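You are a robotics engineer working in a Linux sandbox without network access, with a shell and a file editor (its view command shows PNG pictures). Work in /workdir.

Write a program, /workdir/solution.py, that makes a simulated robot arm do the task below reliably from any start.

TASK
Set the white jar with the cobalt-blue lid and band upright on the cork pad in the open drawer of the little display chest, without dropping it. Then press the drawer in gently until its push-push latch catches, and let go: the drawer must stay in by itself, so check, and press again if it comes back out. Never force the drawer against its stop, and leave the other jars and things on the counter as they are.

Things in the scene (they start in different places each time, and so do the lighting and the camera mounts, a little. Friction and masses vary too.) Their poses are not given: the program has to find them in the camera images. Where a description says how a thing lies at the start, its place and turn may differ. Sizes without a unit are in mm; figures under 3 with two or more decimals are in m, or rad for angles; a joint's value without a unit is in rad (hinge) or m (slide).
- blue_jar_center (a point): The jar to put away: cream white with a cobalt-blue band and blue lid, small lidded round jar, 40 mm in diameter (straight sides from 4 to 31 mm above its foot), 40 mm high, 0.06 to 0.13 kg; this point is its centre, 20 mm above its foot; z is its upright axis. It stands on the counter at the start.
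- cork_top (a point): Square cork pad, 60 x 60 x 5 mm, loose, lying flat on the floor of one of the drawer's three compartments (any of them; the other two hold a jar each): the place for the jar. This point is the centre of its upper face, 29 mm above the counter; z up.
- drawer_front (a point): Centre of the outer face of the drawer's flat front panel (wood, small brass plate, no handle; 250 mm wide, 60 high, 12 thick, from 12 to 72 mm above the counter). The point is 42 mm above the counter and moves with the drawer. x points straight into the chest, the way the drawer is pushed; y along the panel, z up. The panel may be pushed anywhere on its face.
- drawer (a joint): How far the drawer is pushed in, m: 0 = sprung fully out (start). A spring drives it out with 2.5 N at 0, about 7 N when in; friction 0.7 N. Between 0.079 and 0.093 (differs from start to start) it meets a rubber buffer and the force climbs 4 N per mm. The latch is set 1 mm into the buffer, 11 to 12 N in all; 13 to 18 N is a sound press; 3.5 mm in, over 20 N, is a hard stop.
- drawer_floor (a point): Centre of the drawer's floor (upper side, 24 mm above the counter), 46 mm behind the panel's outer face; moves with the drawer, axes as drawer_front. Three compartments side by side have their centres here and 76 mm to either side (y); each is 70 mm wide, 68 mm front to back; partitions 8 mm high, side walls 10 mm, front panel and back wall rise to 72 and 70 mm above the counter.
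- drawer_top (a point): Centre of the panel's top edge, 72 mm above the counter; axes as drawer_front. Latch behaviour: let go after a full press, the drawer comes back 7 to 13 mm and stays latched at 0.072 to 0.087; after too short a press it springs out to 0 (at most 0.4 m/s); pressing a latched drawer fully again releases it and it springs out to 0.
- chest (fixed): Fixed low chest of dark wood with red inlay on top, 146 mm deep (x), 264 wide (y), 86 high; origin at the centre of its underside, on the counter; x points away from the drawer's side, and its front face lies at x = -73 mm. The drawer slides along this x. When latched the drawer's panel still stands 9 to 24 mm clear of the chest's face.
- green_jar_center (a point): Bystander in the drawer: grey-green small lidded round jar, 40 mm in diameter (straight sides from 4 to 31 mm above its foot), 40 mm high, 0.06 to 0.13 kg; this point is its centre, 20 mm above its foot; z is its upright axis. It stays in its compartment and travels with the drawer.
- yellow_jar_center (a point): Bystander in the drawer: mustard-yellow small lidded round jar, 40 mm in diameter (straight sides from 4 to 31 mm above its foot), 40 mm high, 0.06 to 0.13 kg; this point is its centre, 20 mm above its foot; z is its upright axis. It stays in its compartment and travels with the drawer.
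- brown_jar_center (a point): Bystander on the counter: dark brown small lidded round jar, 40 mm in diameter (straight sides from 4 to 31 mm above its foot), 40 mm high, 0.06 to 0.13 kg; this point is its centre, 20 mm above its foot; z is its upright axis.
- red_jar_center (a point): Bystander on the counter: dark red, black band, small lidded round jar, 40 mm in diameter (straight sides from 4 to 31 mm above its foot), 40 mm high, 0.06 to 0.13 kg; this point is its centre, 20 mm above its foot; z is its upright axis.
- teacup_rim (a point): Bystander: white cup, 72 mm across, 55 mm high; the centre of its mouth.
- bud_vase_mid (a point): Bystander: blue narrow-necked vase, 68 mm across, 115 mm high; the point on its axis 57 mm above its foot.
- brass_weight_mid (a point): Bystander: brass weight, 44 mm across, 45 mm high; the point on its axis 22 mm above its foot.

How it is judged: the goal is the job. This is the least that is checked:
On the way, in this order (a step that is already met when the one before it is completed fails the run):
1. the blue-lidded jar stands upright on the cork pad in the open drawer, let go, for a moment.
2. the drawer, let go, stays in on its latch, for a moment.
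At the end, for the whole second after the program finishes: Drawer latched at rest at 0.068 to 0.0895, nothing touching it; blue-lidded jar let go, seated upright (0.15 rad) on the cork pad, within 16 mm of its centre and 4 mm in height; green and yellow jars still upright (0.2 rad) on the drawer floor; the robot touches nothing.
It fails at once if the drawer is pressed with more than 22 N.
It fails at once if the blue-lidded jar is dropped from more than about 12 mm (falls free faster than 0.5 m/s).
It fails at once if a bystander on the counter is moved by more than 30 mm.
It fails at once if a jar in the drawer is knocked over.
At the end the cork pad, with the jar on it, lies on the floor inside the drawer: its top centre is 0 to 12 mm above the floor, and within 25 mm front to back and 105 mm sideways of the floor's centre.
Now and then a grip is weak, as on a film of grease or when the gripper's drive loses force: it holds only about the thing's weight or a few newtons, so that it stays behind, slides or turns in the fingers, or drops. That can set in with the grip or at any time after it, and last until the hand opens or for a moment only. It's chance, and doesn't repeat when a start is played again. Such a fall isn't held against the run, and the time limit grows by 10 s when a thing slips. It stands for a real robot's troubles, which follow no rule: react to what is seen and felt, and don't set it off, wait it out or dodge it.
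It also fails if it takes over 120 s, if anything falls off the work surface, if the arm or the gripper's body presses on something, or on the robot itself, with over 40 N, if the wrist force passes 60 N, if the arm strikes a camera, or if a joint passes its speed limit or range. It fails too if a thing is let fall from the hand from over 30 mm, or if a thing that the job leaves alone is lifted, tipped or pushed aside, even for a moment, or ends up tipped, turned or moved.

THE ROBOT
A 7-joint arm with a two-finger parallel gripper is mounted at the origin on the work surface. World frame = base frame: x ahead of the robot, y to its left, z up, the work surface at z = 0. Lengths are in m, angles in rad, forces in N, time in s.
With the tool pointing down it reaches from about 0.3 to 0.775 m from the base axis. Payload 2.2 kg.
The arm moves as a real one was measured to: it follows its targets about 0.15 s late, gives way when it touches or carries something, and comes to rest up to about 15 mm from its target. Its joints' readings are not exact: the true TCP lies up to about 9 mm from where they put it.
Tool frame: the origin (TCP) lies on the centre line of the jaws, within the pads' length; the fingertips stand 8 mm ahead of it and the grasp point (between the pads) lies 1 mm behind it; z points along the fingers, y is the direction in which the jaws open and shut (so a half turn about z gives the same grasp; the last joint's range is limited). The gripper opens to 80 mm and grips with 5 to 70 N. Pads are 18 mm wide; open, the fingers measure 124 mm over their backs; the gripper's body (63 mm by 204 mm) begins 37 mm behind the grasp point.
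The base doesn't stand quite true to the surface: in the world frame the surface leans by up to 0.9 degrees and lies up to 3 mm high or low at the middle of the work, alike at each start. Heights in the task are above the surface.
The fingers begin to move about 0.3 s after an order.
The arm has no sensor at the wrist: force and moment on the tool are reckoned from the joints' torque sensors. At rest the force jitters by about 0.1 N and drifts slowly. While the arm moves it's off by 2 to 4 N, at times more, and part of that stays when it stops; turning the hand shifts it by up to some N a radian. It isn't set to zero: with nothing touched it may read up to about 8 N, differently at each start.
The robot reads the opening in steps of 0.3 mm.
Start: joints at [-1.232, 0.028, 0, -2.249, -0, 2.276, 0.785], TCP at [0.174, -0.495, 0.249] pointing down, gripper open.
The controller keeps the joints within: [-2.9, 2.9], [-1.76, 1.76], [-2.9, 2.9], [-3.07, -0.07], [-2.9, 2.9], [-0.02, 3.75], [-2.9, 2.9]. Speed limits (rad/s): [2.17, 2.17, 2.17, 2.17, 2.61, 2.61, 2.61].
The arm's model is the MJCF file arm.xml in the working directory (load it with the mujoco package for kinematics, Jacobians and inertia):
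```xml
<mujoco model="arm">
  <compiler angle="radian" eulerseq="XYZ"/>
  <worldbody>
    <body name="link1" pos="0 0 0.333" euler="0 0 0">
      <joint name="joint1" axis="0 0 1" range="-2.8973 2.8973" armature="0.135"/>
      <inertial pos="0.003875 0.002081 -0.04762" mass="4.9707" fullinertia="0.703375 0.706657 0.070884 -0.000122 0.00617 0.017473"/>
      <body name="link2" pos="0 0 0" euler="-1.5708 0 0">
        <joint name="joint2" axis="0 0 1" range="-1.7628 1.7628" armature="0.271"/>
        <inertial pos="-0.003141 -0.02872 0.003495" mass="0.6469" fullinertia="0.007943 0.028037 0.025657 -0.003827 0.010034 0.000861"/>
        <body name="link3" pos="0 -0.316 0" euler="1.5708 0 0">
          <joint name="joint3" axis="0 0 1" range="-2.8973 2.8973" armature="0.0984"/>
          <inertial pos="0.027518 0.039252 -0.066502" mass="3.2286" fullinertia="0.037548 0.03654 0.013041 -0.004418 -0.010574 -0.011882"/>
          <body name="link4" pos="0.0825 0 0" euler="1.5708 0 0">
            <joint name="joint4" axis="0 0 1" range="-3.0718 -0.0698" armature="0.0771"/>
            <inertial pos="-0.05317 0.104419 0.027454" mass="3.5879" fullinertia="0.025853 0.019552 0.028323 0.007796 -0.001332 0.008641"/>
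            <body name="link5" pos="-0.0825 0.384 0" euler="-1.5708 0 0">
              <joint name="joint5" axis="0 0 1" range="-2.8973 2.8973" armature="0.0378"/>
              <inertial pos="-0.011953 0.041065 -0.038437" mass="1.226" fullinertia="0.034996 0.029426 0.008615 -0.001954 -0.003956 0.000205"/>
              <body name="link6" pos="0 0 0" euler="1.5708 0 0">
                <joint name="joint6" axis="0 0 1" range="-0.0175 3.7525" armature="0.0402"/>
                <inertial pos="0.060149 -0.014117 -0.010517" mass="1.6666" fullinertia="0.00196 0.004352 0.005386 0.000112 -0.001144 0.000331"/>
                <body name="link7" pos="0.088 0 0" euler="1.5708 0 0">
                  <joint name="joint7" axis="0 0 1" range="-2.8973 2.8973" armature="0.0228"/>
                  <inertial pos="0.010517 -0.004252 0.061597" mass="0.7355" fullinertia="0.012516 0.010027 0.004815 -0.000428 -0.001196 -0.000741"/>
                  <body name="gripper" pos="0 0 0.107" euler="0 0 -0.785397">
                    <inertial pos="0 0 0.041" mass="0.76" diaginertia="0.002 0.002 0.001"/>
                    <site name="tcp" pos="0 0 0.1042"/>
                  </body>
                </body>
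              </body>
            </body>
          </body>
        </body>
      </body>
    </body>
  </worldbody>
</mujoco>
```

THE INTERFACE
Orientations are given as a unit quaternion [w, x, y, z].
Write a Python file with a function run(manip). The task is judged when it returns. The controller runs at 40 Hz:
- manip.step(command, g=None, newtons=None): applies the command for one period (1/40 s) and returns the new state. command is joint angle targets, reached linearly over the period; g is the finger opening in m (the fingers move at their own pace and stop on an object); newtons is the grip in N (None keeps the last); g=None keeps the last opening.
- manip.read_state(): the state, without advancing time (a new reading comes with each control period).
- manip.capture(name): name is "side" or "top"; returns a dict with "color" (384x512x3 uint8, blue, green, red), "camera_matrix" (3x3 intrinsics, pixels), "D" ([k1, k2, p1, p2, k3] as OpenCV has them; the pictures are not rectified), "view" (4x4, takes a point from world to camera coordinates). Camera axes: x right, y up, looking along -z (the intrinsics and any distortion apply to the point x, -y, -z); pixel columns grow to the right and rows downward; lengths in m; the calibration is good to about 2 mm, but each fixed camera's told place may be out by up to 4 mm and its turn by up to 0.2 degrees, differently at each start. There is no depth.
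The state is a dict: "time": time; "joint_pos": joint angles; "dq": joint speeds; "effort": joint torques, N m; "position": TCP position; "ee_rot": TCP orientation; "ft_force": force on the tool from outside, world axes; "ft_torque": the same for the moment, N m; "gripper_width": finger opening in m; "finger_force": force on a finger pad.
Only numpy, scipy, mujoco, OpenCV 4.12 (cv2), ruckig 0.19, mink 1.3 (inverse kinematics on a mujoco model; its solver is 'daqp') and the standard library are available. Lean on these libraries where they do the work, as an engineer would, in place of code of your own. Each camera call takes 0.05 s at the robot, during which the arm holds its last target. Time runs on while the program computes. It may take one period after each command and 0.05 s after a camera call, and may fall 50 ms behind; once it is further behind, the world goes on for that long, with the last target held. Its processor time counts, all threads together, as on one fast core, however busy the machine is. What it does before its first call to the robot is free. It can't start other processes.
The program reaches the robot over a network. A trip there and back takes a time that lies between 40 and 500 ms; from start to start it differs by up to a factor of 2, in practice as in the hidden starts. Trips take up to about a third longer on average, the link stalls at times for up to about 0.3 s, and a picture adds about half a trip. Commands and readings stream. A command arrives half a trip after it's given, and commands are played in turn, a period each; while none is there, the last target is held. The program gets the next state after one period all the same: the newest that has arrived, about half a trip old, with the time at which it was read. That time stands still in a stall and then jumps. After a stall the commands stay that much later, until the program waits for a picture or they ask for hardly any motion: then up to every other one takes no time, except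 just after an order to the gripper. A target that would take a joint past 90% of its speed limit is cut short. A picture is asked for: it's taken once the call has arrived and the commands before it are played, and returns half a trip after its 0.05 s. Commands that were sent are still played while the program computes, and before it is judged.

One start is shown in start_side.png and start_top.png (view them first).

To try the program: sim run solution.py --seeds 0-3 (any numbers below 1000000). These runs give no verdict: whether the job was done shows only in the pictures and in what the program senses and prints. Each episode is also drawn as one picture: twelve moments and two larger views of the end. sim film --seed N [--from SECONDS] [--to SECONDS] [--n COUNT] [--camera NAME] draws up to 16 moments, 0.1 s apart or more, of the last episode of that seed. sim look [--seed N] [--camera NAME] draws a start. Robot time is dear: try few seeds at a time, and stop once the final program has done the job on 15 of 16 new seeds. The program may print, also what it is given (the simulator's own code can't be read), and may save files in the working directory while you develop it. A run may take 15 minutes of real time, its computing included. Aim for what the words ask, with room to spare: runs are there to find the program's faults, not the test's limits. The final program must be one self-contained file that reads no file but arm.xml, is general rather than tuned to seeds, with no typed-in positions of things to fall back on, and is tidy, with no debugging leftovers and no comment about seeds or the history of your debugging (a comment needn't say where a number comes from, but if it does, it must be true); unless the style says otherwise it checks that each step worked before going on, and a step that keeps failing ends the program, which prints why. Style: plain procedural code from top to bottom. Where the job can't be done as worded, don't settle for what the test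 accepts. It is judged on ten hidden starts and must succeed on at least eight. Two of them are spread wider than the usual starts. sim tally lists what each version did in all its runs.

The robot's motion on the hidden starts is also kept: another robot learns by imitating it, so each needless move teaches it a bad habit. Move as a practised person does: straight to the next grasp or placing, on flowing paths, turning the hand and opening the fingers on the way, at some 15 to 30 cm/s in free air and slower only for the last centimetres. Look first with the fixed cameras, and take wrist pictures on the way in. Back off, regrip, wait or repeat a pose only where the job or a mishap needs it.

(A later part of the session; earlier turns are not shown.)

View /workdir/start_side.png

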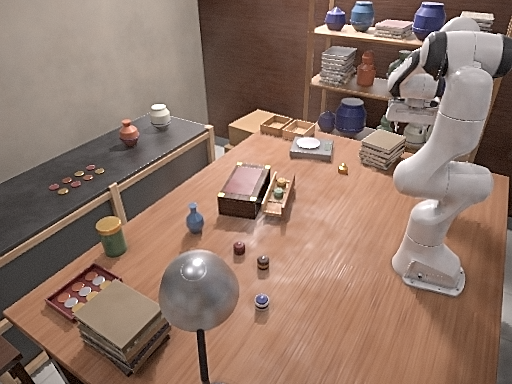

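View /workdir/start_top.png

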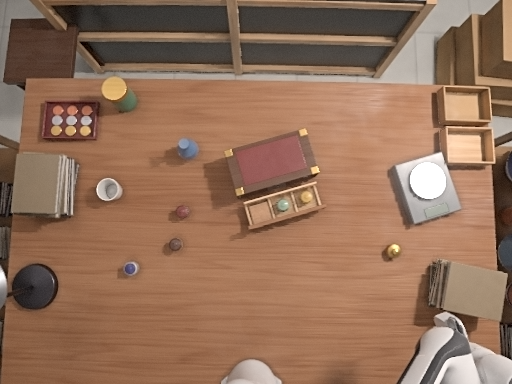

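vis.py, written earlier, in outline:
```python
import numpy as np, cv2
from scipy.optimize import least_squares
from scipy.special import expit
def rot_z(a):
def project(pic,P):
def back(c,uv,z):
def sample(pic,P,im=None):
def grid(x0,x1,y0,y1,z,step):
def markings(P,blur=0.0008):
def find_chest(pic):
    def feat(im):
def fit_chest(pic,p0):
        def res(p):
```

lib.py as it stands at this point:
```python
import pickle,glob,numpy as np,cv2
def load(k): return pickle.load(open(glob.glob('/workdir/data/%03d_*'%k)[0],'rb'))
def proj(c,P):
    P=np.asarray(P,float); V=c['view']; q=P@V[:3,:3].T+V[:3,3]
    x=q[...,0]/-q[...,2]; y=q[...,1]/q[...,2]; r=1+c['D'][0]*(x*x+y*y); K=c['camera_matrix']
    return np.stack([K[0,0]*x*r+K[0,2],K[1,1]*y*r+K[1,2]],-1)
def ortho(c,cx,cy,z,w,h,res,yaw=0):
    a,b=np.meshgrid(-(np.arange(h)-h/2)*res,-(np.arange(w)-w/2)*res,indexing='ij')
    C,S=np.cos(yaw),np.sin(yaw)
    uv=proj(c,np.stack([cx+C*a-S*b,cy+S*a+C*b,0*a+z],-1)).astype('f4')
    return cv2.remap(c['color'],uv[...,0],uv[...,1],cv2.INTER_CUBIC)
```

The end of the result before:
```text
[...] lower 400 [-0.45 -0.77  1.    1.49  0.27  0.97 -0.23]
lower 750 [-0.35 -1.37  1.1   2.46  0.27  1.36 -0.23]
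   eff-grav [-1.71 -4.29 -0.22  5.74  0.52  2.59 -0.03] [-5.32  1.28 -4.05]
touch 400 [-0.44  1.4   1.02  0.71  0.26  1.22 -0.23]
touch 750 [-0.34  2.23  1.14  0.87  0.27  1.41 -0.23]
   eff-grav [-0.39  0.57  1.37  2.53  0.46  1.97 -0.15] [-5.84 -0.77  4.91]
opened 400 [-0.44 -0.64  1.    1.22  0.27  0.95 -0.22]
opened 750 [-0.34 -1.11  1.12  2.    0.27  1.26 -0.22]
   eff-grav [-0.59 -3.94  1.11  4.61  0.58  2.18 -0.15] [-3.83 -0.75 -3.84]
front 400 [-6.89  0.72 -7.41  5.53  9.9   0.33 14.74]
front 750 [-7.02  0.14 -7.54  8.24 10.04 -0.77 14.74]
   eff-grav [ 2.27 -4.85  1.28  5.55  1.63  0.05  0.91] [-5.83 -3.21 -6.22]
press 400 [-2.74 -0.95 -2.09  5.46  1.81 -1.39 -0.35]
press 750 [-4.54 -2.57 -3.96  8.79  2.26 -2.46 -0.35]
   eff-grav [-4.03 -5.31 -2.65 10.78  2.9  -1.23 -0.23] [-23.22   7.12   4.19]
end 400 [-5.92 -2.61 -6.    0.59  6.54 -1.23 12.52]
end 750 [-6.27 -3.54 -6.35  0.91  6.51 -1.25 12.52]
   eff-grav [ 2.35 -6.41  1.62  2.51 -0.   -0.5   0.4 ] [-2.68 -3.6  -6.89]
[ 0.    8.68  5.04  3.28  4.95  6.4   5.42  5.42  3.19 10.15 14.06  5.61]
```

```bash
cd /workdir; cat > t.py <<'E'
from vis import *
from lib import load
T=[];U=[]
for k in range(16):
    pic=load(k)['top']; jar=min(find_jar(pic),key=lambda t:t[1][0])[1]
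    G=grid(-.18,.18,-.18,.18,0.035,.003)[::-1,::-1]+[*jar[:2],0]
    im=cv2.GaussianBlur(sample(pic,G),(0,0),1.0); L=np.log(im+10); b,g,r=cv2.split(L)
    y=g-b-0*(r-g); f=1-y/np.median(y)
    m=cv2.morphologyEx((f>0.45).astype('u1'),cv2.MORPH_OPEN,cv2.getStructuringElement(2,(7,7)))
    T.append(np.hstack([im,np.dstack([np.clip(f*200,0,255)]*2+[m*255])]))
    c,_=find_chest(pic); out=[]
    for y in (.076,0,-.076):
        P=grid(-.135-.01,-.135+.01,y-.01,y+.01,.06,.002)@rot_z(c[2]).T+[*c[:2],0]
        b,g,r=np.median(np.log(sample(pic,P)+10).reshape(-1,3),0); out.append('%.2f/%.2f'%(r-g,g-b))
    print(k,out)
cv2.imwrite('pics/z.png',cv2.resize(np.vstack([np.hstack(T[i:i+4]) for i in range(0,16,4)]).astype('u1'),None,fx=2,fy=2))
E
python t.py
```

View /workdir/pics/z.png

```text
0 ['-0.09/0.12', '0.23/0.24', '0.19/0.38']
1 ['-0.08/0.14', '0.24/0.28', '0.20/0.42']
2 ['-0.07/0.14', '0.25/0.26', '0.20/0.40']
3 ['0.25/0.24', '-0.11/0.13', '0.18/0.41']
4 ['-0.09/0.14', '0.25/0.28', '0.20/0.40']
5 ['0.18/0.40', '0.22/0.27', '-0.11/0.13']
6 ['0.20/0.41', '0.22/0.28', '-0.06/0.15']
7 ['-0.09/0.12', '0.19/0.37', '0.25/0.27']
8 ['-0.09/0.15', '0.20/0.26', '0.18/0.40']
9 ['0.24/0.28', '0.21/0.43', '-0.07/0.16']
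10 ['0.21/0.41', '0.22/0.28', '-0.08/0.14']
11 ['0.20/0.44', '0.22/0.26', '-0.10/0.13']
12 ['0.19/0.38', '-0.10/0.12', '0.25/0.22']
13 ['0.19/0.40', '0.22/0.25', '-0.08/0.14']
14 ['0.22/0.24', '0.19/0.39', '-0.09/0.12']
15 ['-0.08/0.13', '0.18/0.38', '0.22/0.22']
```

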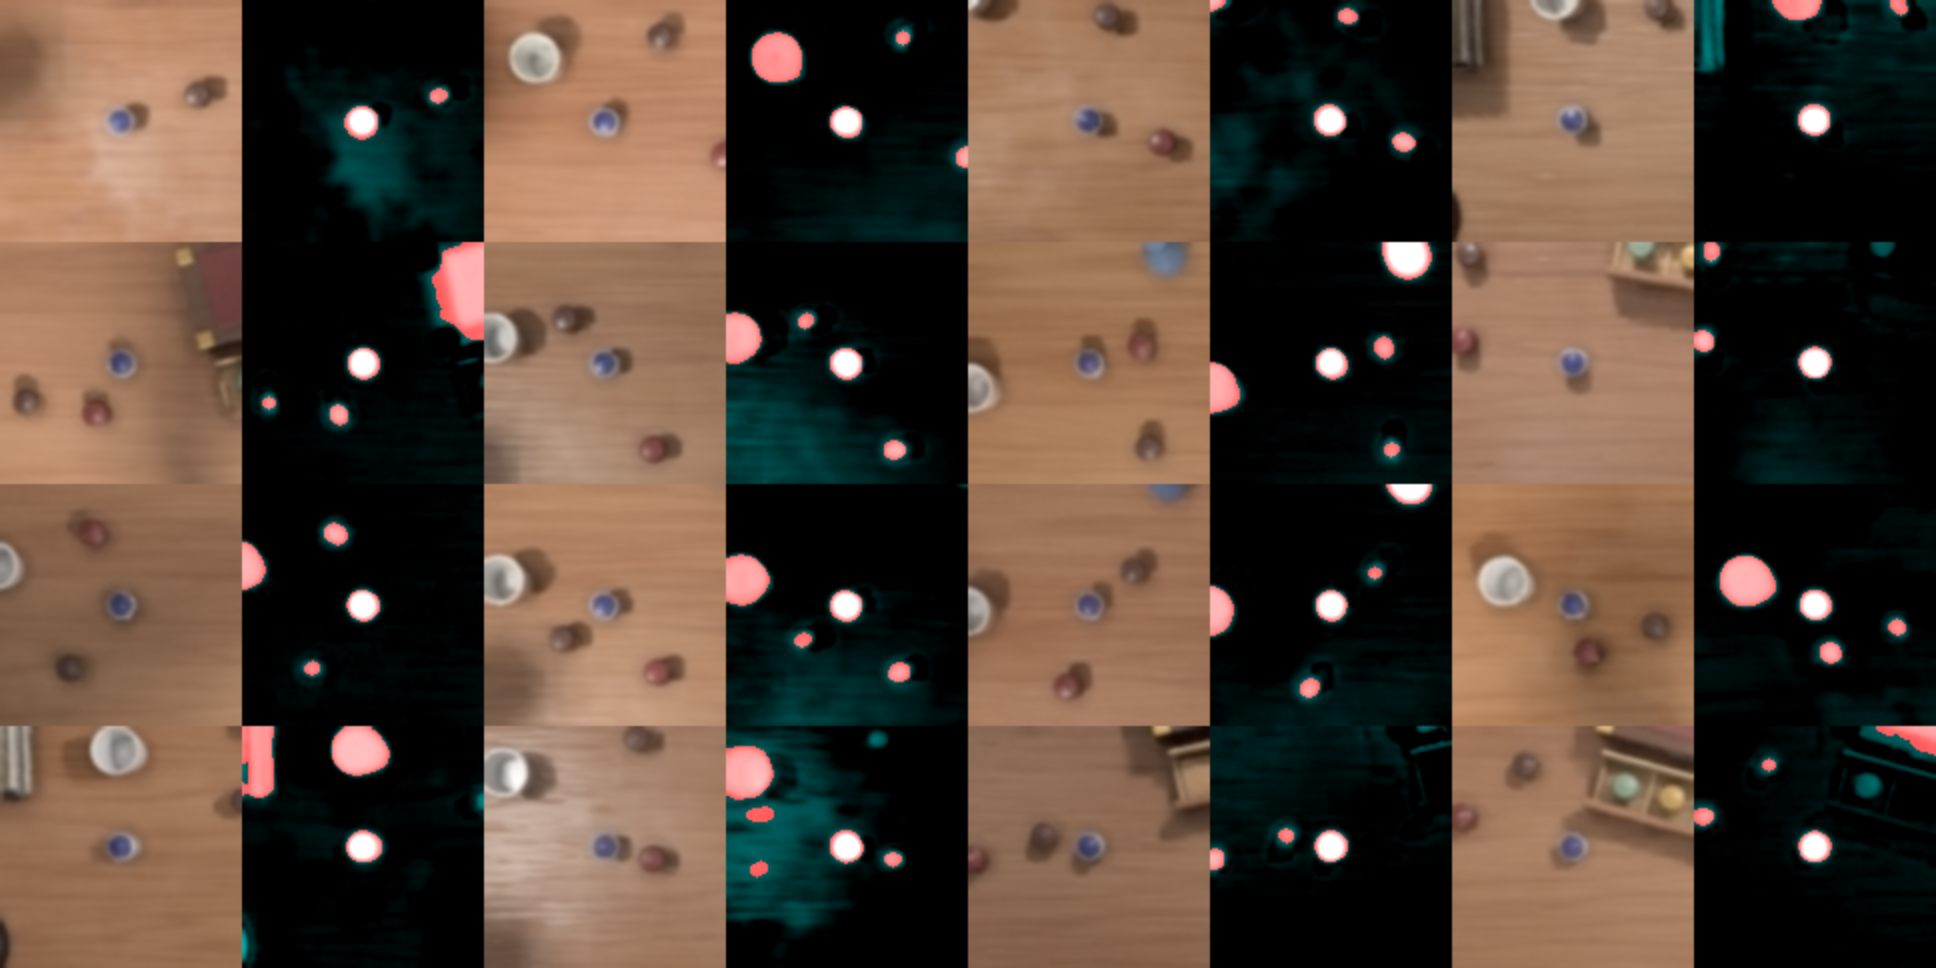

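```bash
cd /workdir; cat > solution.py <<'E'
"""Put the blue-lidded jar on the cork pad in the drawer, then press the drawer in until it latches.

The top camera finds the jar and the chest.  It also finds the dark round cap on the wrist, which
shows where the hand really is in the same picture as the thing it is going to.  The arm is soft
and its readings come late, so every contact is made slowly and with a bounded push.
Lengths are in m, angles in rad, forces in N.  A chest pose is (x, y, yaw).
"""
import cv2
import mink
import mujoco
import numpy as np
import ruckig
from scipy.optimize import least_squares
from scipy.spatial.transform import Rotation
from scipy.special import expit

DT = 1 / 40
UP = np.array([0.0, 0.0, 1.0])

# The things, in the chest's frame with the drawer sprung out.
CHEST_TOP = 0.087
PANEL_X = -0.181
SLOT_X = -0.135
SLOT_YS = (-0.076, 0.0, 0.076)
CORK_Z = 0.029
LID_Z, LID_RADIUS = 0.035, 0.015
SHORTEST_STROKE, LONGEST_STROKE = 0.079, 0.093

# The hand.
CAP_BEHIND_TCP, CAP_RADIUS = 0.291, 0.0326
FINGER_HALF_WIDTH = 0.009
GRIP = 30.0
OPEN_TO_PICK, OPEN_TO_RELEASE = 0.068, 0.052

# Heights of the TCP, and speeds.
GRASP_Z, HOVER_Z, CARRY_Z, PRESS_Z = 0.023, 0.075, 0.112, 0.061
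STANDOFF_X = PANEL_X - 0.05
FAST, NEAR = 0.30, 0.12
TRIES = 4


class Failure(Exception):
    """A step that cannot be made to work; the message says why."""


# ---------------------------------------------------------------- geometry

def rot_z(angle):
    return Rotation.from_rotvec(angle * UP).as_matrix()


def on_chest(chest, points):
    """World coordinates of points given in the chest's frame."""
    return np.asarray(points) @ rot_z(chest[2]).T + [chest[0], chest[1], 0]


def in_chest(chest, points):
    """Chest coordinates of world points."""
    return (np.asarray(points) - [chest[0], chest[1], 0]) @ rot_z(chest[2])


def at_height(point, z):
    return np.array([point[0], point[1], z])


def grid(x0, x1, y0, y1, z, step):
    x, y = np.meshgrid(np.arange(x0, x1 + step / 2, step), np.arange(y0, y1 + step / 2, step),
                       indexing="ij")
    return np.stack([x, y, np.full_like(x, z)], -1)


# ---------------------------------------------------------------- seeing

def sample(picture, points):
    """The colours (blue, green, red) that a picture shows at a 2-D array of world points."""
    view, k = picture["view"], picture["camera_matrix"]
    local = points @ view[:3, :3].T + view[:3, 3]
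    x, y = -local[..., 0] / local[..., 2], local[..., 1] / local[..., 2]
    k1, k2, p1, p2, k3 = picture["D"]
    r2 = x * x + y * y
    radial = 1 + r2 * (k1 + r2 * (k2 + r2 * k3))
    u = k[0, 0] * (x * radial + 2 * p1 * x * y + p2 * (r2 + 2 * x * x)) + k[0, 2]
    v = k[1, 1] * (y * radial + 2 * p2 * x * y + p1 * (r2 + 2 * y * y)) + k[1, 2]
    return cv2.remap(picture["color"].astype("f4"), u.astype("f4"), v.astype("f4"), cv2.INTER_LINEAR)


def chroma(colours):
    """Log ratios red/green and green/blue, which hardly depend on light and shade."""
    blue, green, red = np.moveaxis(np.log(colours.astype("f4") + 10), -1, 0)
    return red - green, green - blue


def opened(mask, diameter):
    """The mask without its parts narrower than a diameter in cells."""
    disc = cv2.getStructuringElement(cv2.MORPH_ELLIPSE, (diameter, diameter))
    return cv2.morphologyEx(mask.astype("u1"), cv2.MORPH_OPEN, disc)


def chest_markings(points, blur):
    """Shares of dark wood, red inlay and brass corner at points on the chest's top."""
    x, y = points[..., 0], points[..., 1]
    inlay = expit((0.055 - abs(x - 0.005)) / blur) * expit((0.099 - abs(y)) / blur)
    brass = expit((abs(x) - 0.051) / blur) * expit((abs(y) - 0.109) / blur)
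    return np.stack([1 - inlay - brass, inlay, brass], -1)


def find_chest(picture):
    """The chest's pose, or None: a coarse search for its top's markings, then a fine fit."""
    area = grid(0.3, 0.96, -0.6, 0.54, CHEST_TOP, 0.006)
    plan = cv2.merge(chroma(sample(picture, area)))
    window = grid(-0.12, 0.12, -0.156, 0.156, 0, 0.006)
    wood_inlay_brass = np.array([[85, 88, 112], [80, 78, 140], [105, 165, 195]])
    counter = (95, 120, 165)
    best, pose = 0.45, None
    for yaw in np.radians(np.arange(-60, 61, 6)):
        local = window @ rot_z(yaw)
        template = chest_markings(local, 0.002) @ wood_inlay_brass
        template[(abs(local[..., 0]) > 0.073) | (abs(local[..., 1]) > 0.132)] = counter
        match = cv2.matchTemplate(plan, cv2.merge(chroma(template)), cv2.TM_CCOEFF_NORMED)
        _, score, _, (j, i) = cv2.minMaxLoc(match)
        if score > best:
            best, pose = score, [*area[i + window.shape[0] // 2, j + window.shape[1] // 2, :2], yaw]
    if pose is None:
        return None

    def misfit(pose, points, colours, blur):
        shares = chest_markings(in_chest(pose, points), blur)
        return (shares @ np.linalg.solve(shares.T @ shares, shares.T @ colours) - colours).ravel()

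    for blur in (0.002, 0.001):
        points = on_chest(pose, grid(-0.069, 0.069, -0.1275, 0.1275, CHEST_TOP, 0.003))
        data = (points.reshape(-1, 3), sample(picture, points).reshape(-1, 3), blur)
        pose = least_squares(misfit, pose, args=data, x_scale=[1, 1, 8], max_nfev=5, xtol=1e-4).x
    return pose


def find_empty_slot(picture, chest):
    """The y of the compartment that holds neither the green nor the yellow jar, or None."""
    patches = [on_chest(chest, grid(SLOT_X - 0.01, SLOT_X + 0.01, y - 0.01, y + 0.01, 0.06, 0.002))
               for y in SLOT_YS]
    redness, yellowness = np.median(chroma(sample(picture, np.hstack(patches)))
                                    [0].reshape(11, 3, -1), (0, 2)), None
    tints = np.array([np.median(chroma(sample(picture, patch)), (1, 2)) for patch in patches])
    green = tints[:, 0].argmin()
    empty, yellow = sorted({0, 1, 2} - {green}, key=lambda i: tints[i, 1] - tints[i, 0])
    if tints[empty, 0] - tints[green, 0] < 0.12 or tints[yellow, 1] - tints[empty, 1] < 0.04:
        return None
    return SLOT_YS[empty]


def fit_disc(picture, guess, axes, radius, reach):
    """Fit a dark disc with a bright rim, lying in the x-y plane of axes within reach of guess.

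    Returns its centre and the share of its outline that was seen.
    """
    angles = np.linspace(0, 2 * np.pi, 60, endpoint=False)
    spokes = np.c_[np.cos(angles), np.sin(angles), 0 * angles] @ axes.T
    centres = guess + grid(-reach, reach, -reach, reach, 0, 0.002).reshape(-1, 1, 3)
    outside, inside = (sample(picture, centres + spokes * r)[..., 2]
                       for r in (radius + 0.002, radius - 0.003))
    centre = centres[np.clip(outside - inside, -40, 60).mean(1).argmax(), 0]

    radii = radius + np.linspace(-0.005, 0.005, 41)
    profiles = sample(picture, centre + spokes[:, None] * radii[:, None])[..., 2]
    rise = profiles[:, 8:] - profiles[:, :-8]
    sharp = rise.max(1) > 15
    if sharp.sum() < 12:
        return centre, 0.0
    edges = radii[4:-4][rise.argmax(1)][sharp]
    fit = least_squares(lambda p: np.r_[spokes[sharp, :2] @ p[:2] + radius + p[2] - edges, 2 * p[2]],
                        np.zeros(3), loss="cauchy", f_scale=0.0007)
    return centre + [*fit.x[:2], 0], np.sum(abs(fit.fun[:-1]) < 0.0015) / len(angles)


def cobalt_points(picture, area):
    """The points of the most strongly cobalt-blue patch in a grid of world points, if any."""
    redness, yellowness = chroma(sample(picture, area))
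    cobalt = np.minimum(-redness - yellowness, redness - yellowness)
    count, labels = cv2.connectedComponents((cobalt > 0.1).astype("u1"))
    weights = np.bincount(labels.ravel(), cobalt.ravel())[1:]
    if count < 2 or weights.max() < 2:
        return np.empty((0, 3))
    return area[labels == 1 + weights.argmax()]


def find_standing_jar(picture, area):
    """The centre of the upright jar's lid in a grid of world points at the lid's height, or None."""
    blue = cobalt_points(picture, area)
    if len(blue) == 0:
        return None
    lid, outline = fit_disc(picture, blue.mean(0), np.eye(3), LID_RADIUS, 0.004)
    return lid if outline > 0.6 else None


def find_clutter(picture, chest, jar):
    """Points around the jar that the fingers must avoid, and those the hand's body must avoid."""
    area = grid(-0.18, 0.18, -0.18, 0.18, LID_Z, 0.003) + at_height(jar, 0)
    colours = cv2.GaussianBlur(sample(picture, area), (0, 0), 1.0)
    yellowness, light = chroma(colours)[1], colours.sum(-1)
    unlike_wood = 1 - yellowness / np.median(yellowness)
    mask = (unlike_wood > 0.65) | ((unlike_wood > 0.2) & (light < 0.8 * np.median(light)))
    mask &= np.linalg.norm(area - jar, axis=-1) > 0.028
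    local = in_chest(chest, area)
    furniture = (local[..., 0] > PANEL_X) & (local[..., 0] < 0.073) & (abs(local[..., 1]) < 0.132)
    low = cv2.dilate(opened(mask, 5), np.ones((3, 3))) > 0
    tall = opened(mask, 17) > 0
    return area[low | furniture], area[tall | furniture]


def room_for_hand(jar, yaw, low, tall):
    """The least gap that the open fingers and the hand's body leave to the clutter."""
    def gap(points, half_sizes):
        local = abs((points - jar) @ rot_z(yaw))[:, :2]
        return np.linalg.norm(np.maximum(local - half_sizes, 0), axis=1).min(initial=1.0)

    return min(gap(low, (0.011, OPEN_TO_PICK / 2 + 0.022)), gap(tall, (0.0315, 0.102)))


# ---------------------------------------------------------------- moving

def connect(manip):
    """Everything the motion functions keep between calls."""
    model = mujoco.MjModel.from_xml_path("arm.xml")
    configuration = mink.Configuration(model)
    hand_task = mink.FrameTask("tcp", "site", position_cost=1.0, orientation_cost=0.5)
    posture_task = mink.PostureTask(model, cost=[0, 0, 0.05, 0, 0.05, 0, 0])
    posture_task.set_target(np.zeros(model.nq))
    state = manip.read_state()
    configuration.update(state["joint_pos"])
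    pointing = Rotation.from_quat(state["ee_rot"], scalar_first=True).as_matrix()
    return {
        "manip": manip, "state": state, "configuration": configuration,
        "tasks": [hand_task, posture_task], "limits": [mink.ConfigurationLimit(model)],
        "target": state["position"].copy(), "yaw": np.arctan2(pointing[1, 0], pointing[0, 0]),
        "sag": np.zeros(3),   # TCP reading minus target, at rest
        "bias": np.zeros(3),  # TCP as the camera has it minus its reading
    }


def command(robot, target, yaw, opening=None):
    """Send the hand, pointing down, to a target for one period."""
    axes = rot_z(yaw) @ np.diag([1.0, -1.0, -1.0])
    robot["tasks"][0].set_target(mink.SE3.from_rotation_and_translation(mink.SO3.from_matrix(axes), target))
    for _ in range(2):
        velocity = mink.solve_ik(robot["configuration"], robot["tasks"], DT, "daqp", damping=1e-6,
                                 limits=robot["limits"])
        robot["configuration"].integrate_inplace(velocity, DT)
    robot["target"], robot["yaw"] = np.array(target), yaw
    robot["state"] = robot["manip"].step(robot["configuration"].q, opening, GRIP)


def hold(robot, seconds, opening=None, until=None):
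    """Keep still for a time, or until a condition on the state is met; says whether it was."""
    for _ in range(round(seconds / DT)):
        command(robot, robot["target"], robot["yaw"], opening)
        if until and until(robot["state"]):
            return True
    return False


def aim(robot, point):
    """The target that brings the TCP to a point found with the camera."""
    return point - robot["bias"] - robot["sag"]


def rounded_path(corners, radius):
    """Closely spaced points along a polyline whose corners are cut by parabolas."""
    points = [corners[0]]
    u = np.linspace(0, 1, 40)[:, None]
    legs = np.diff(corners, axis=0)
    lengths = np.linalg.norm(legs, axis=1) + 1e-9
    spare = lengths / 2
    spare[[0, -1]] = lengths[[0, -1]] * 0.9
    for i in range(1, len(corners) - 1):
        before = corners[i] - legs[i - 1] / lengths[i - 1] * min(radius, spare[i - 1])
        after = corners[i] + legs[i] / lengths[i] * min(radius, spare[i])
        points.extend((1 - u) ** 2 * before + 2 * u * (1 - u) * corners[i] + u ** 2 * after)
    return np.array([*points, corners[-1]])


def glide(robot, waypoints, speed, yaw=None, opening=None, radius=0.1, end_speed=0.0,
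          turn=(0.0, 0.85), abort=None):
    """Move the target smoothly through waypoints, turning the hand over a share of the way.

    Brakes along the path and returns False if abort(state) comes true.
    """
    path = rounded_path(np.array([robot["target"], *waypoints]), radius)
    along = np.r_[0, np.cumsum(np.linalg.norm(np.diff(path, axis=0), axis=1))] + 1e-9
    first_yaw, swing = robot["yaw"], 0.0 if yaw is None else yaw - robot["yaw"]
    generator, now, out = ruckig.Ruckig(1, DT), ruckig.InputParameter(1), ruckig.OutputParameter(1)
    now.target_position, now.target_velocity = [along[-1]], [end_speed]
    now.max_velocity = [min(speed, 1.2 * along[-1] * (turn[1] - turn[0]) / max(abs(swing), 1e-3))]
    now.max_acceleration, now.max_jerk = [0.6], [3.0]
    finished, aborted = False, False
    while not finished:
        finished = generator.update(now, out) != ruckig.Result.Working
        out.pass_to_input(now)
        s = out.new_position[0]
        u = np.clip((s / along[-1] - turn[0]) / (turn[1] - turn[0]), 0, 1)
        command(robot, [np.interp(s, along, axis) for axis in path.T],
                first_yaw + swing * u * u * (3 - 2 * u), opening)
        if abort and not aborted and abort(robot["state"]):
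            aborted = True
            now.control_interface, now.target_velocity = ruckig.ControlInterface.Velocity, [0.0]
    return not aborted


def look(robot):
    """A top picture with the arm at rest; updates how far the hand is from where it was sent."""
    hold(robot, 0.2)
    picture = robot["manip"].capture("top")
    state = robot["state"] = robot["manip"].read_state()
    robot["sag"] = state["position"] - robot["target"]
    axes = Rotation.from_quat(state["ee_rot"], scalar_first=True).as_matrix()
    expected = state["position"] - CAP_BEHIND_TCP * axes[:, 2]
    cap, outline = fit_disc(picture, expected, axes, CAP_RADIUS, 0.02)
    print("look", state["time"], (robot["sag"]*1e3).round(1), ((cap-expected)*1e3).round(1), outline)
    if outline > 0.35:
        robot["bias"] = cap - expected
    return picture


def reachable_yaws(yaw, point):
    """Those half turns from a yaw that keep the last joint well inside its range at a point."""
    yaws = yaw + np.pi * np.arange(-2, 3)
    return yaws[abs(np.pi / 4 + np.arctan2(point[1], point[0]) - yaws) < 2.7]


def jar_lost(state):
    return state["gripper_width"] < 0.030


# ---------------------------------------------------------------- the job

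def survey(robot):
    """The first picture, the chest's pose and the y of the compartment with the cork pad."""
    for _ in range(TRIES):
        picture = robot["manip"].capture("top")
        chest = find_chest(picture)
        slot_y = None if chest is None else find_empty_slot(picture, chest)
        if slot_y is not None:
            return picture, chest, slot_y
    raise Failure("the chest and its empty compartment cannot be made out")


def pick(robot, picture, chest, jar):
    """Take hold of the standing jar; says whether it is between the fingers."""
    low, tall = find_clutter(picture, chest, jar)
    yaws = np.concatenate([reachable_yaws(chest[2] + turn, jar) for turn in np.radians(np.arange(0, 180, 5))])
    yaw = max(yaws, key=lambda a: min(room_for_hand(jar, a, low, tall), 0.02) - 0.004 * abs(a - chest[2]))
    print("jar", jar, "yaw", yaw, "room", room_for_hand(jar, yaw, low, tall))

    above = at_height(jar, 0.15)
    middle = (robot["target"] + above) / 2
    middle[:2] *= max(1.0, 0.48 / np.linalg.norm(middle[:2]))
    robot["sag"] = np.zeros(3)
    glide(robot, [middle, above, aim(robot, at_height(jar, HOVER_Z))], FAST, yaw, OPEN_TO_PICK, radius=0.25)
    look(robot)
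    grasp = aim(robot, at_height(jar, GRASP_Z))
    glide(robot, [grasp + 0.035 * UP, grasp], NEAR)
    hold(robot, 2.0, 0.0, until=lambda state: state["finger_force"] > GRIP / 2 or jar_lost(state))
    print("grasp", robot["state"]["time"], ((robot["state"]["position"]+robot["bias"]-at_height(jar,0))*1e3).round(1), robot["state"]["gripper_width"])
    return 0.036 < robot["state"]["gripper_width"] < 0.044


def carry(robot, chest, slot_y):
    """Bring the jar over its compartment; says whether it is still in the hand."""
    over = aim(robot, on_chest(chest, [SLOT_X, slot_y, CARRY_Z]))
    yaw = min(reachable_yaws(chest[2], over), key=lambda a: abs(a - robot["yaw"]))
    waypoints = [at_height(robot["target"], CARRY_Z + 0.05), over + 0.04 * UP, over]
    if not glide(robot, waypoints, FAST, yaw, radius=0.07, turn=(0.2, 0.9), abort=jar_lost):
        return False
    look(robot)
    return not jar_lost(robot["state"])


def set_down(robot, chest, slot_y, grip_height):
    """Lower the jar until the pad bears it, and let go."""
    free = robot["state"]["ft_force"][2]
    seat = aim(robot, on_chest(chest, [SLOT_X, slot_y, CORK_Z + grip_height]))

    def borne(state):
        return state["ft_force"][2] - free > 3.5

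    creep = 0.012
    glide(robot, [seat + 0.045 * UP, seat + 0.003 * UP], NEAR, end_speed=creep, abort=borne)
    while not borne(robot["state"]) and robot["target"][2] > seat[2] - 0.016:
        command(robot, robot["target"] - creep * DT * UP, robot["yaw"])
    print("seat", robot["state"]["time"], (in_chest(chest, robot["state"]["position"]+robot["bias"])*1e3).round(1), grip_height, robot["state"]["ft_force"][2] - free)
    rest = at_height(robot["target"], robot["state"]["position"][2] - robot["sag"][2])
    glide(robot, [rest], NEAR, opening=OPEN_TO_RELEASE)
    hold(robot, 2.0, until=lambda state: state["gripper_width"] > 0.046)


def go_in_front(robot, chest):
    """Lift the fingers out of the drawer and bring them, shut, in front of its panel."""
    front = aim(robot, on_chest(chest, [STANDOFF_X, 0, PRESS_Z]))
    glide(robot, [at_height(robot["target"], 0.125), at_height(front, 0.125), front], 0.2, radius=0.04)


def press(robot, chest):
    """Push the drawer home and a little way into its buffer, then draw back."""
    push = rot_z(chest[2])[:, 0]
    start = aim(robot, on_chest(chest, [STANDOFF_X, 0, PRESS_Z]))
    touch = aim(robot, on_chest(chest, [PANEL_X - FINGER_HALF_WIDTH, 0, PRESS_Z]))
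    creep = 0.007
    glide(robot, [touch + 0.068 * push], 0.07, end_speed=creep)
    forces = []
    while (robot["target"] - touch) @ push < 0.125:
        command(robot, robot["target"] + creep * DT * push, robot["yaw"])
        forces.append(-robot["state"]["ft_force"] @ push)
        if len(forces) > 60 and np.mean(forces[-3:]) > np.mean(forces[35:60]) + 3:
            break
    hold(robot, 1.2)
    print("press", np.mean(forces[35:60]), -robot["state"]["ft_force"] @ push)
    glide(robot, [start], 0.15)


def run(manip):
    cv2.setNumThreads(1)
    robot = connect(manip)
    try:
        picture, chest, slot_y = survey(robot)
        print("chest", chest, slot_y)
        jar = find_standing_jar(picture, grid(0.2, 0.8, -0.6, 0.6, LID_Z, 0.003))
        if not pick(robot, picture, chest, jar):
            raise Failure("pick")
        grip_height = robot["state"]["position"][2]
        if not carry(robot, chest, slot_y):
            raise Failure("carry")
        set_down(robot, chest, slot_y, grip_height)
        go_in_front(robot, chest)
        picture = look(robot)
        drawer = on_chest(chest, grid(PANEL_X, -0.09, -0.12, 0.12, CORK_Z + LID_Z, 0.003))
        lid = find_standing_jar(picture, drawer)
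        print("placed", None if lid is None else ((in_chest(chest, lid) - [SLOT_X, slot_y, 0]) * 1e3).round(1))
        press(robot, chest)
        picture = look(robot)
        print("after", find_standing_jar(picture, drawer))
    except Failure as failure:
        print("Stopped:", failure)
E
python - <<'E'
import re
s=open('/workdir/solution.py').read()
a=s.index('    redness, yellowness = np.median(chroma(sample(picture, np.hstack'); b=s.index('    tints = ')
open('/workdir/solution.py','w').write(s[:a]+s[b:])
E
cat > mkdev.py <<'E'
import sys
s=open('solution.py').read()
extra=open(sys.argv[1]).read() if len(sys.argv)>1 else ''
open('dev.py','w').write(s+'\n'+extra+'''
_run=run
class _Log:
    def __init__(s,m): s.m=m; s.log=[]; s.pics=[]; s.q=None
    def step(s,q,g=None,newtons=None):
        import sys
        st=s.m.step(q,g,newtons); f=sys._getframe(2); n=[]
        while f and f.f_code.co_name!='run': n.append(f.f_code.co_name); f=f.f_back
        s.q=np.array(q); s.log.append(('/'.join(n[:2][::-1]),s.q,st)); return st
    def read_state(s): return s.m.read_state()
    def capture(s,n):
        p=s.m.capture(n); d={n:p}; st=s.m.read_state()
        if SIDE and n=='top': d['side']=s.m.capture('side')
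        s.pics.append((len(s.log),d,st,s.q)); return p
SIDE=%s
def run(manip):
    import pickle,os,time
    L=_Log(manip)
    try: _run(L)
    finally:
        os.makedirs('logs',exist_ok=True); n='logs/%%d.pkl'%%(time.time()*100%%1e7)
        pickle.dump((L.log,L.pics),open(n,'wb')); print(n)
'''%(__import__('os').environ.get('SIDE','0')))
E
cat > t.py <<'E'
from solution import *
from lib import load
import time
cv2.setNumThreads(1)
for k in range(16):
    pic=load(k)['top']; t=time.process_time(); c=find_chest(pic); t1=time.process_time(); y=find_empty_slot(pic,c); A=grid(0.2, 0.8, -0.6, 0.6, LID_Z, 0.003)
    b=cobalt_points(pic,A); lid,o=fit_disc(pic,b.mean(0),np.eye(3),LID_RADIUS,.004); low,tall=find_clutter(pic,c,lid)
    yaws = np.concatenate([reachable_yaws(c[2] + turn, lid) for turn in np.radians(np.arange(0, 180, 5))])
    yaw = max(yaws, key=lambda a: min(room_for_hand(lid, a, low, tall), 0.02) - 0.004 * abs(a - c[2]))
    print(k,c.round(4),y,len(b),lid.round(4),((b.mean(0)-lid)*1e3).round(1),round(o,2),round(np.degrees(yaw)),round(room_for_hand(lid,yaw,low,tall),3),round(t1-t,2),round(time.process_time()-t1,2))
E
python t.py
```

```text
0 [ 0.6754 -0.0901 -0.2902] 0.0 72 [0.3645 0.3063 0.035 ] [ 0.4 -1.1  0. ] 0.98 -17 0.061 0.59 0.1
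1 [0.7052 0.0126 0.2697] 0.0 75 [0.4923 0.3859 0.035 ] [ 1.3 -0.2  0. ] 0.93 15 0.057 0.77 1.05
2 [ 0.6008 -0.0942 -0.0279] 0.0 72 [0.4628 0.3052 0.035 ] [-0.1 -0.3  0. ] 0.88 -2 0.042 0.29 0.49
3 [ 0.6618 -0.1925  0.0477] 0.076 71 [0.4304 0.4405 0.035 ] [-0.6 -0.   0. ] 0.9 3 0.107 0.27 0.84
4 [ 0.6199 -0.0371  0.2471] 0.0 72 [0.5022 0.1941 0.035 ] [0.3 1.1 0. ] 0.98 14 0.019 0.27 0.5
5 [ 0.6451 -0.1891 -0.0865] 0.0 80 [0.5495 0.2678 0.035 ] [ 0.7 -0.3  0. ] 0.9 -5 0.032 0.27 0.08
6 [ 0.6215 -0.2939  0.1821] 0.0 61 [0.572  0.3181 0.035 ] [1.3 0.1 0. ] 0.88 -20 0.02 0.41 0.08
7 [ 0.704  -0.0512 -0.164 ] -0.076 80 [0.4168 0.1518 0.035 ] [-0.5 -0.   0. ] 0.93 -9 0.092 0.44 0.08
8 [ 0.6924 -0.1627  0.1644] 0.0 81 [0.4976 0.2436 0.035 ] [-0.1  0.8  0. ] 1.0 9 0.057 0.45 0.08
9 [ 0.6028 -0.2753  0.1615] 0.076 72 [0.5419 0.3191 0.035 ] [ 0.8 -0.4  0. ] 0.9 -6 0.021 0.5 0.08
10 [ 0.6675 -0.1671 -0.2128] 0.0 60 [0.5645 0.3001 0.035 ] [ 0.  -0.1  0. ] 0.97 -12 0.041 0.41 0.1
11 [ 0.5976 -0.1742 -0.2847] 0.0 74 [0.4953 0.3386 0.035 ] [0.2 0.4 0. ] 0.97 39 0.024 0.43 0.1
12 [ 0.6574 -0.0799 -0.1943] -0.076 82 [0.4344 0.4449 0.035 ] [-0.   0.3  0. ] 0.88 -11 0.075 0.47 0.13
13 [ 0.6883 -0.1985 -0.1446] 0.0 68 [0.4435 0.3191 0.035 ] [ 0.  -0.4  0. ] 1.0 27 0.021 0.35 0.11
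14 [ 0.7154 -0.027   0.2166] 0.076 79 [0.4583 0.1889 0.035 ] [-1.2  0.2  0. ] 0.97 37 0.022 0.45 0.1
15 [ 0.6668  0.0045 -0.273 ] -0.076 64 [0.4666 0.1937 0.035 ] [0.2 0.2 0. ] 0.95 -16 0.031 0.45 0.14
```

```bash
cd /workdir; SIDE=1 python mkdev.py; sim run dev.py --seeds 1-4
```

```text
seed 1: stopped at 1.12 s: the program stopped with an error, or used up its computing time (1.12 s)
  peaks (forces smoothed over 0.04 s; joint_speed as a share of its limit): {'wrist_N': 0.05, 'joint_speed': 0.0}
  printed:
    Traceback (most recent call last):
      File "/workdir/dev.py", line 459, in run
        try: _run(L)
             ~~~~^^^
      File "/workdir/dev.py", line 424, in run
        if not pick(robot, picture, chest, jar):
               ~~~~^^^^^^^^^^^^^^^^^^^^^^^^^^^^
      File "/workdir/dev.py", line 355, in pick
        glide(robot, [middle, above, aim(robot, at_height(jar, HOVER_Z))], FAST, yaw, OPEN_TO_PICK, radius=0.25)
        ~~~~~^^^^^^^^^^^^^^^^^^^^^^^^^^^^^^^^^^^^^^^^^^^^^^^^^^^^^^^^^^^^^^^^^^^^^^^^^^^^^^^^^^^^^^^^^^^^^^^^^^^
      File "/workdir/dev.py", line 298, in glide
        command(robot, [np.interp(s, along, axis) for axis in path.T],
        ~~~~~~~^^^^^^^^^^^^^^^^^^^^^^^^^^^^^^^^^^^^^^^^^^^^^^^^^^^^^^^
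      File "/workdir/dev.py", line 241, in command
        robot["tasks"][0].set_target(mink.SE3.from_rotation_and_translation(mink.SO3.from_matrix(axes), target))
                                     ~~~~~~~~~~~~~~~~~~~~~~~~~~~~~~~~~~~~~~^^^^^^^^^^^^^^^^^^^^^^^^^^^^^^^^^^^^
    AttributeError: 'list' object has no attribute 'shape'
    chest [0.7051873  0.01260737 0.2697109 ] 0.0
    jar [0.49234145 0.38586    0.035     ] yaw 0.26971089748995264 room 0.057387544793043546
    logs/1956588.pkl
seed 2: stopped at 1.70 s: the program stopped with an error, or used up its computing time (1.7 s)
  peaks (forces smoothed over 0.04 s; joint_speed as a share of its limit): {'wrist_N': 0.05, 'joint_speed': 0.0}
  printed:
    Traceback (most recent call last):
      File "/workdir/dev.py", line 459, in run
        try: _run(L)
             ~~~~^^^
      File "/workdir/dev.py", line 424, in run
        if not pick(robot, picture, chest, jar):
               ~~~~^^^^^^^^^^^^^^^^^^^^^^^^^^^^
      File "/workdir/dev.py", line 355, in pick
        glide(robot, [middle, above, aim(robot, at_height(jar, HOVER_Z))], FAST, yaw, OPEN_TO_PICK, radius=0.25)
        ~~~~~^^^^^^^^^^^^^^^^^^^^^^^^^^^^^^^^^^^^^^^^^^^^^^^^^^^^^^^^^^^^^^^^^^^^^^^^^^^^^^^^^^^^^^^^^^^^^^^^^^^
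      File "/workdir/dev.py", line 298, in glide
        command(robot, [np.interp(s, along, axis) for axis in path.T],
        ~~~~~~~^^^^^^^^^^^^^^^^^^^^^^^^^^^^^^^^^^^^^^^^^^^^^^^^^^^^^^^
      File "/workdir/dev.py", line 241, in command
        robot["tasks"][0].set_target(mink.SE3.from_rotation_and_translation(mink.SO3.from_matrix(axes), target))
                                     ~~~~~~~~~~~~~~~~~~~~~~~~~~~~~~~~~~~~~~^^^^^^^^^^^^^^^^^^^^^^^^^^^^^^^^^^^^
    AttributeError: 'list' object has no attribute 'shape'
    chest [ 0.60080277 -0.09421451 -0.02790244] 0.0
    jar [0.46275727 0.30517597 0.035     ] yaw -0.02790243579686199 room 0.04192041264672577
    logs/1956548.pkl
seed 3: stopped at 1.77 s: the program stopped with an error, or used up its computing time (1.77 s)
  peaks (forces smoothed over 0.04 s; joint_speed as a share of its limit): {'wrist_N': 0.05, 'joint_speed': 0.0}
  printed:
    Traceback (most recent call last):
      File "/workdir/dev.py", line 459, in run
        try: _run(L)
             ~~~~^^^
      File "/workdir/dev.py", line 424, in run
        if not pick(robot, picture, chest, jar):
               ~~~~^^^^^^^^^^^^^^^^^^^^^^^^^^^^
      File "/workdir/dev.py", line 355, in pick
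        glide(robot, [middle, above, aim(robot, at_height(jar, HOVER_Z))], FAST, yaw, OPEN_TO_PICK, radius=0.25)
        ~~~~~^^^^^^^^^^^^^^^^^^^^^^^^^^^^^^^^^^^^^^^^^^^^^^^^^^^^^^^^^^^^^^^^^^^^^^^^^^^^^^^^^^^^^^^^^^^^^^^^^^^
      File "/workdir/dev.py", line 298, in glide
        command(robot, [np.interp(s, along, axis) for axis in path.T],
        ~~~~~~~^^^^^^^^^^^^^^^^^^^^^^^^^^^^^^^^^^^^^^^^^^^^^^^^^^^^^^^
      File "/workdir/dev.py", line 241, in command
        robot["tasks"][0].set_target(mink.SE3.from_rotation_and_translation(mink.SO3.from_matrix(axes), target))
                                     ~~~~~~~~~~~~~~~~~~~~~~~~~~~~~~~~~~~~~~^^^^^^^^^^^^^^^^^^^^^^^^^^^^^^^^^^^^
    AttributeError: 'list' object has no attribute 'shape'
    chest [ 0.66179483 -0.19247493  0.04771942] 0.076
    jar [0.430374   0.44052687 0.035     ] yaw 0.04771942305268185 room 0.10693073683462302
    logs/1956467.pkl
seed 4: stopped at 1.23 s: the program stopped with an error, or used up its computing time (1.23 s)
  peaks (forces smoothed over 0.04 s; joint_speed as a share of its limit): {'wrist_N': 0.05, 'joint_speed': 0.0}
  printed:
    Traceback (most recent call last):
      File "/workdir/dev.py", line 459, in run
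        try: _run(L)
             ~~~~^^^
      File "/workdir/dev.py", line 424, in run
        if not pick(robot, picture, chest, jar):
               ~~~~^^^^^^^^^^^^^^^^^^^^^^^^^^^^
      File "/workdir/dev.py", line 355, in pick
        glide(robot, [middle, above, aim(robot, at_height(jar, HOVER_Z))], FAST, yaw, OPEN_TO_PICK, radius=0.25)
        ~~~~~^^^^^^^^^^^^^^^^^^^^^^^^^^^^^^^^^^^^^^^^^^^^^^^^^^^^^^^^^^^^^^^^^^^^^^^^^^^^^^^^^^^^^^^^^^^^^^^^^^^
      File "/workdir/dev.py", line 298, in glide
        command(robot, [np.interp(s, along, axis) for axis in path.T],
        ~~~~~~~^^^^^^^^^^^^^^^^^^^^^^^^^^^^^^^^^^^^^^^^^^^^^^^^^^^^^^^
      File "/workdir/dev.py", line 241, in command
        robot["tasks"][0].set_target(mink.SE3.from_rotation_and_translation(mink.SO3.from_matrix(axes), target))
                                     ~~~~~~~~~~~~~~~~~~~~~~~~~~~~~~~~~~~~~~^^^^^^^^^^^^^^^^^^^^^^^^^^^^^^^^^^^^
    AttributeError: 'list' object has no attribute 'shape'
    chest [ 0.61988011 -0.0370807   0.24706307] 0.0
    jar [0.50216568 0.19414986 0.035     ] yaw 0.24706307492833407 room 0.019313907789313897
    logs/1956518.pkl
4 run
```

```bash
cd /workdir; rm logs/*; sed -i 's/command(robot, \[np.interp(s, along, axis) for axis in path.T\],/command(robot, np.array([np.interp(s, along, axis) for axis in path.T]),/' solution.py
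cat > mock.py <<'E'
import sys,numpy as np,mujoco,time,importlib
from lib import load
from scipy.spatial.transform import Rotation as Ro
M=mujoco.MjModel.from_xml_path('arm.xml'); D=mujoco.MjData(M)
class Mock:
    def __init__(s,k): s.d=load(k); s.q=s.d['s']['joint_pos'].copy(); s.t=0; s.g=.08; s.Q=[s.q]
    def read_state(s):
        D.qpos[:]=s.q; mujoco.mj_kinematics(M,D)
        return dict(time=s.t,joint_pos=s.q,dq=0*s.q,position=D.site_xpos[0].copy(),ee_rot=Ro.from_matrix(D.site_xmat[0].reshape(3,3)).as_quat(scalar_first=True),ft_force=np.zeros(3),gripper_width=max(s.g,.04),finger_force=30.*(s.g<.04))
    def step(s,q,g=None,n=None):
        s.q=np.array(q); s.Q.append(s.q); s.t+=.025; s.g=s.g if g is None else g; return s.read_state()
    def capture(s,n): return s.d[n]
if __name__=='__main__':
  import solution
  for k in map(int,sys.argv[1:]):
    m=Mock(k); t=time.process_time(); solution.run(m); Q=np.array(m.Q)
    print('T',m.t,'cpu',time.process_time()-t,'\nvmax',abs(np.diff(Q,axis=0)).max(0).round(3)*40,'\n',Q.min(0).round(2),Q.max(0).round(2))
E
python mock.py 1 && SIDE=1 python mkdev.py && sim run dev.py --seeds 1-3
```

```text
chest [0.7051873  0.01260737 0.2697109 ] 0.0
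jar [0.49234145 0.38586    0.035     ] yaw 0.26971089748995264 room 0.057387544793043546
look 4.274999999999993 [ 0.  0. -0.] [19.1 14.2  0. ] 0.26666666666666666
grasp 5.150000000000006 [-0. -0. 23.] 0.04
look 7.900000000000045 [ 0. -0. -0.] [18.2 -9.3  0. ] 0.15
seat 10.35000000000008 [-135.     0.    35.8] 0.022999999999937 0.0
look 12.250000000000107 [ 0. -0. -0.] [ 9.4 15.4  0. ] 0.15
placed None
press 0.0 0.0
look 25.224999999999635 [ 0. -0. -0.] [ 9.4 15.4  0. ] 0.15
after None
T 25.224999999999635 cpu 1.0671995480000003 
vmax [0.68 0.64 0.   0.68 0.   0.52 0.52] 
 [-1.23 -0.19 -0.   -2.6  -0.    2.28  0.41] [ 0.66  0.71  0.   -1.84  0.    2.78  1.18]
seed 1: ran (29.16 s, 0.95 s of it while the program computed)
  peaks (forces smoothed over 0.04 s; joint_speed as a share of its limit): {'wrist_N': 14.22, 'joint_speed': 0.33}
  printed:
    chest [0.7051873  0.01260737 0.2697109 ] 0.0
    jar [0.49234145 0.38586    0.035     ] yaw 0.26971089748995264 room 0.057387544793043546
    look 6.8583 [-1.8 -1.5 -2.8] [-2.2 -1.1  0. ] 0.7
    grasp 8.7 [-1.3 -0.3 24.5] 0.039444
    look 12.55 [-2.5  0.8 -3.4] [-6.1  4.1  0. ] 0.9666666666666667
    seat 13.5083 [-141.     2.2   82.7] 0.0245334179055161 4.094696994554004
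    look 16.9333 [-2.8  0.1 -1.5] [-5.   4.6  0. ] 0.9333333333333333
    placed [10.3  7.8 64. ]
    press 5.94768102247605 11.212793998169644
    look 27.3667 [ 1.9  0.8 -4.6] [-4.3  4.9  0. ] 0.9666666666666667
    after None
    logs/1962350.pkl
seed 2: ran (35.22 s, 0.5 s of it while the program computed)
  peaks (forces smoothed over 0.04 s; joint_speed as a share of its limit): {'wrist_N': 17.04, 'joint_speed': 0.35}
  printed:
    chest [ 0.60080277 -0.09421451 -0.02790244] 0.0
    jar [0.46275727 0.30517597 0.035     ] yaw -0.02790243579686199 room 0.04192041264672577
    look 7.5917 [-1.9 -1.5 -3. ] [ 3.6 -5.   0. ] 0.7333333333333333
    grasp 9.725 [-0.6 -0.2 24.1] 0.039098
    look 14.05 [-2.4  1.  -3.8] [2.2 0.5 0. ] 0.9
    seat 16.4833 [-137.3    1.1   50.1] 0.024147504030443537 1.8998137046592634
    look 21.0083 [-2.9  1.7 -0.4] [2.2 0.4 0. ] 0.8333333333333334
    placed [ 1.9  3.5 64. ]
    press 8.928289914227033 16.52957013049354
    look 33.6417 [ 1.5  1.8 -4.3] [4.2 0.2 0. ] 0.8833333333333333
    after None
    logs/1963200.pkl
seed 3: ran (35.08 s, 0.53 s of it while the program computed)
  peaks (forces smoothed over 0.04 s; joint_speed as a share of its limit): {'wrist_N': 15.17, 'joint_speed': 0.36}
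  printed:
    chest [ 0.66179483 -0.19247493  0.04771942] 0.076
    jar [0.430374   0.44052687 0.035     ] yaw 0.04771942305268185 room 0.10693073683462302
    look 8.1167 [-1.7 -1.8 -3. ] [ 2.1 -8.   0. ] 0.6833333333333333
    grasp 10.2083 [-1.2 -0.5 24.5] 0.039098
    look 15.3583 [-2.3  1.  -3.3] [-1.1 -1.5  0. ] 0.95
    seat 17.8583 [-137.7   76.3   49.3] 0.024478356358305375 1.7965748914457014
    look 22.475 [-2.1  0.7 -2.1] [-1.2 -0.2  0. ] 0.8666666666666667
    placed [ 3.3  3.1 64. ]
    press 8.555899202015652 15.035872747730476
    look 33.4667 [ 1.8 -0.3 -4.6] [-0.6 -0.6  0. ] 0.9166666666666666
    after None
    logs/1962879.pkl
seed 1 drawn, picture: /workdir/pics/film_24_1.png
seed 2 drawn, picture: /workdir/pics/film_24_2.png
seed 3 drawn, picture: /workdir/pics/film_24_3.png
3 run
```

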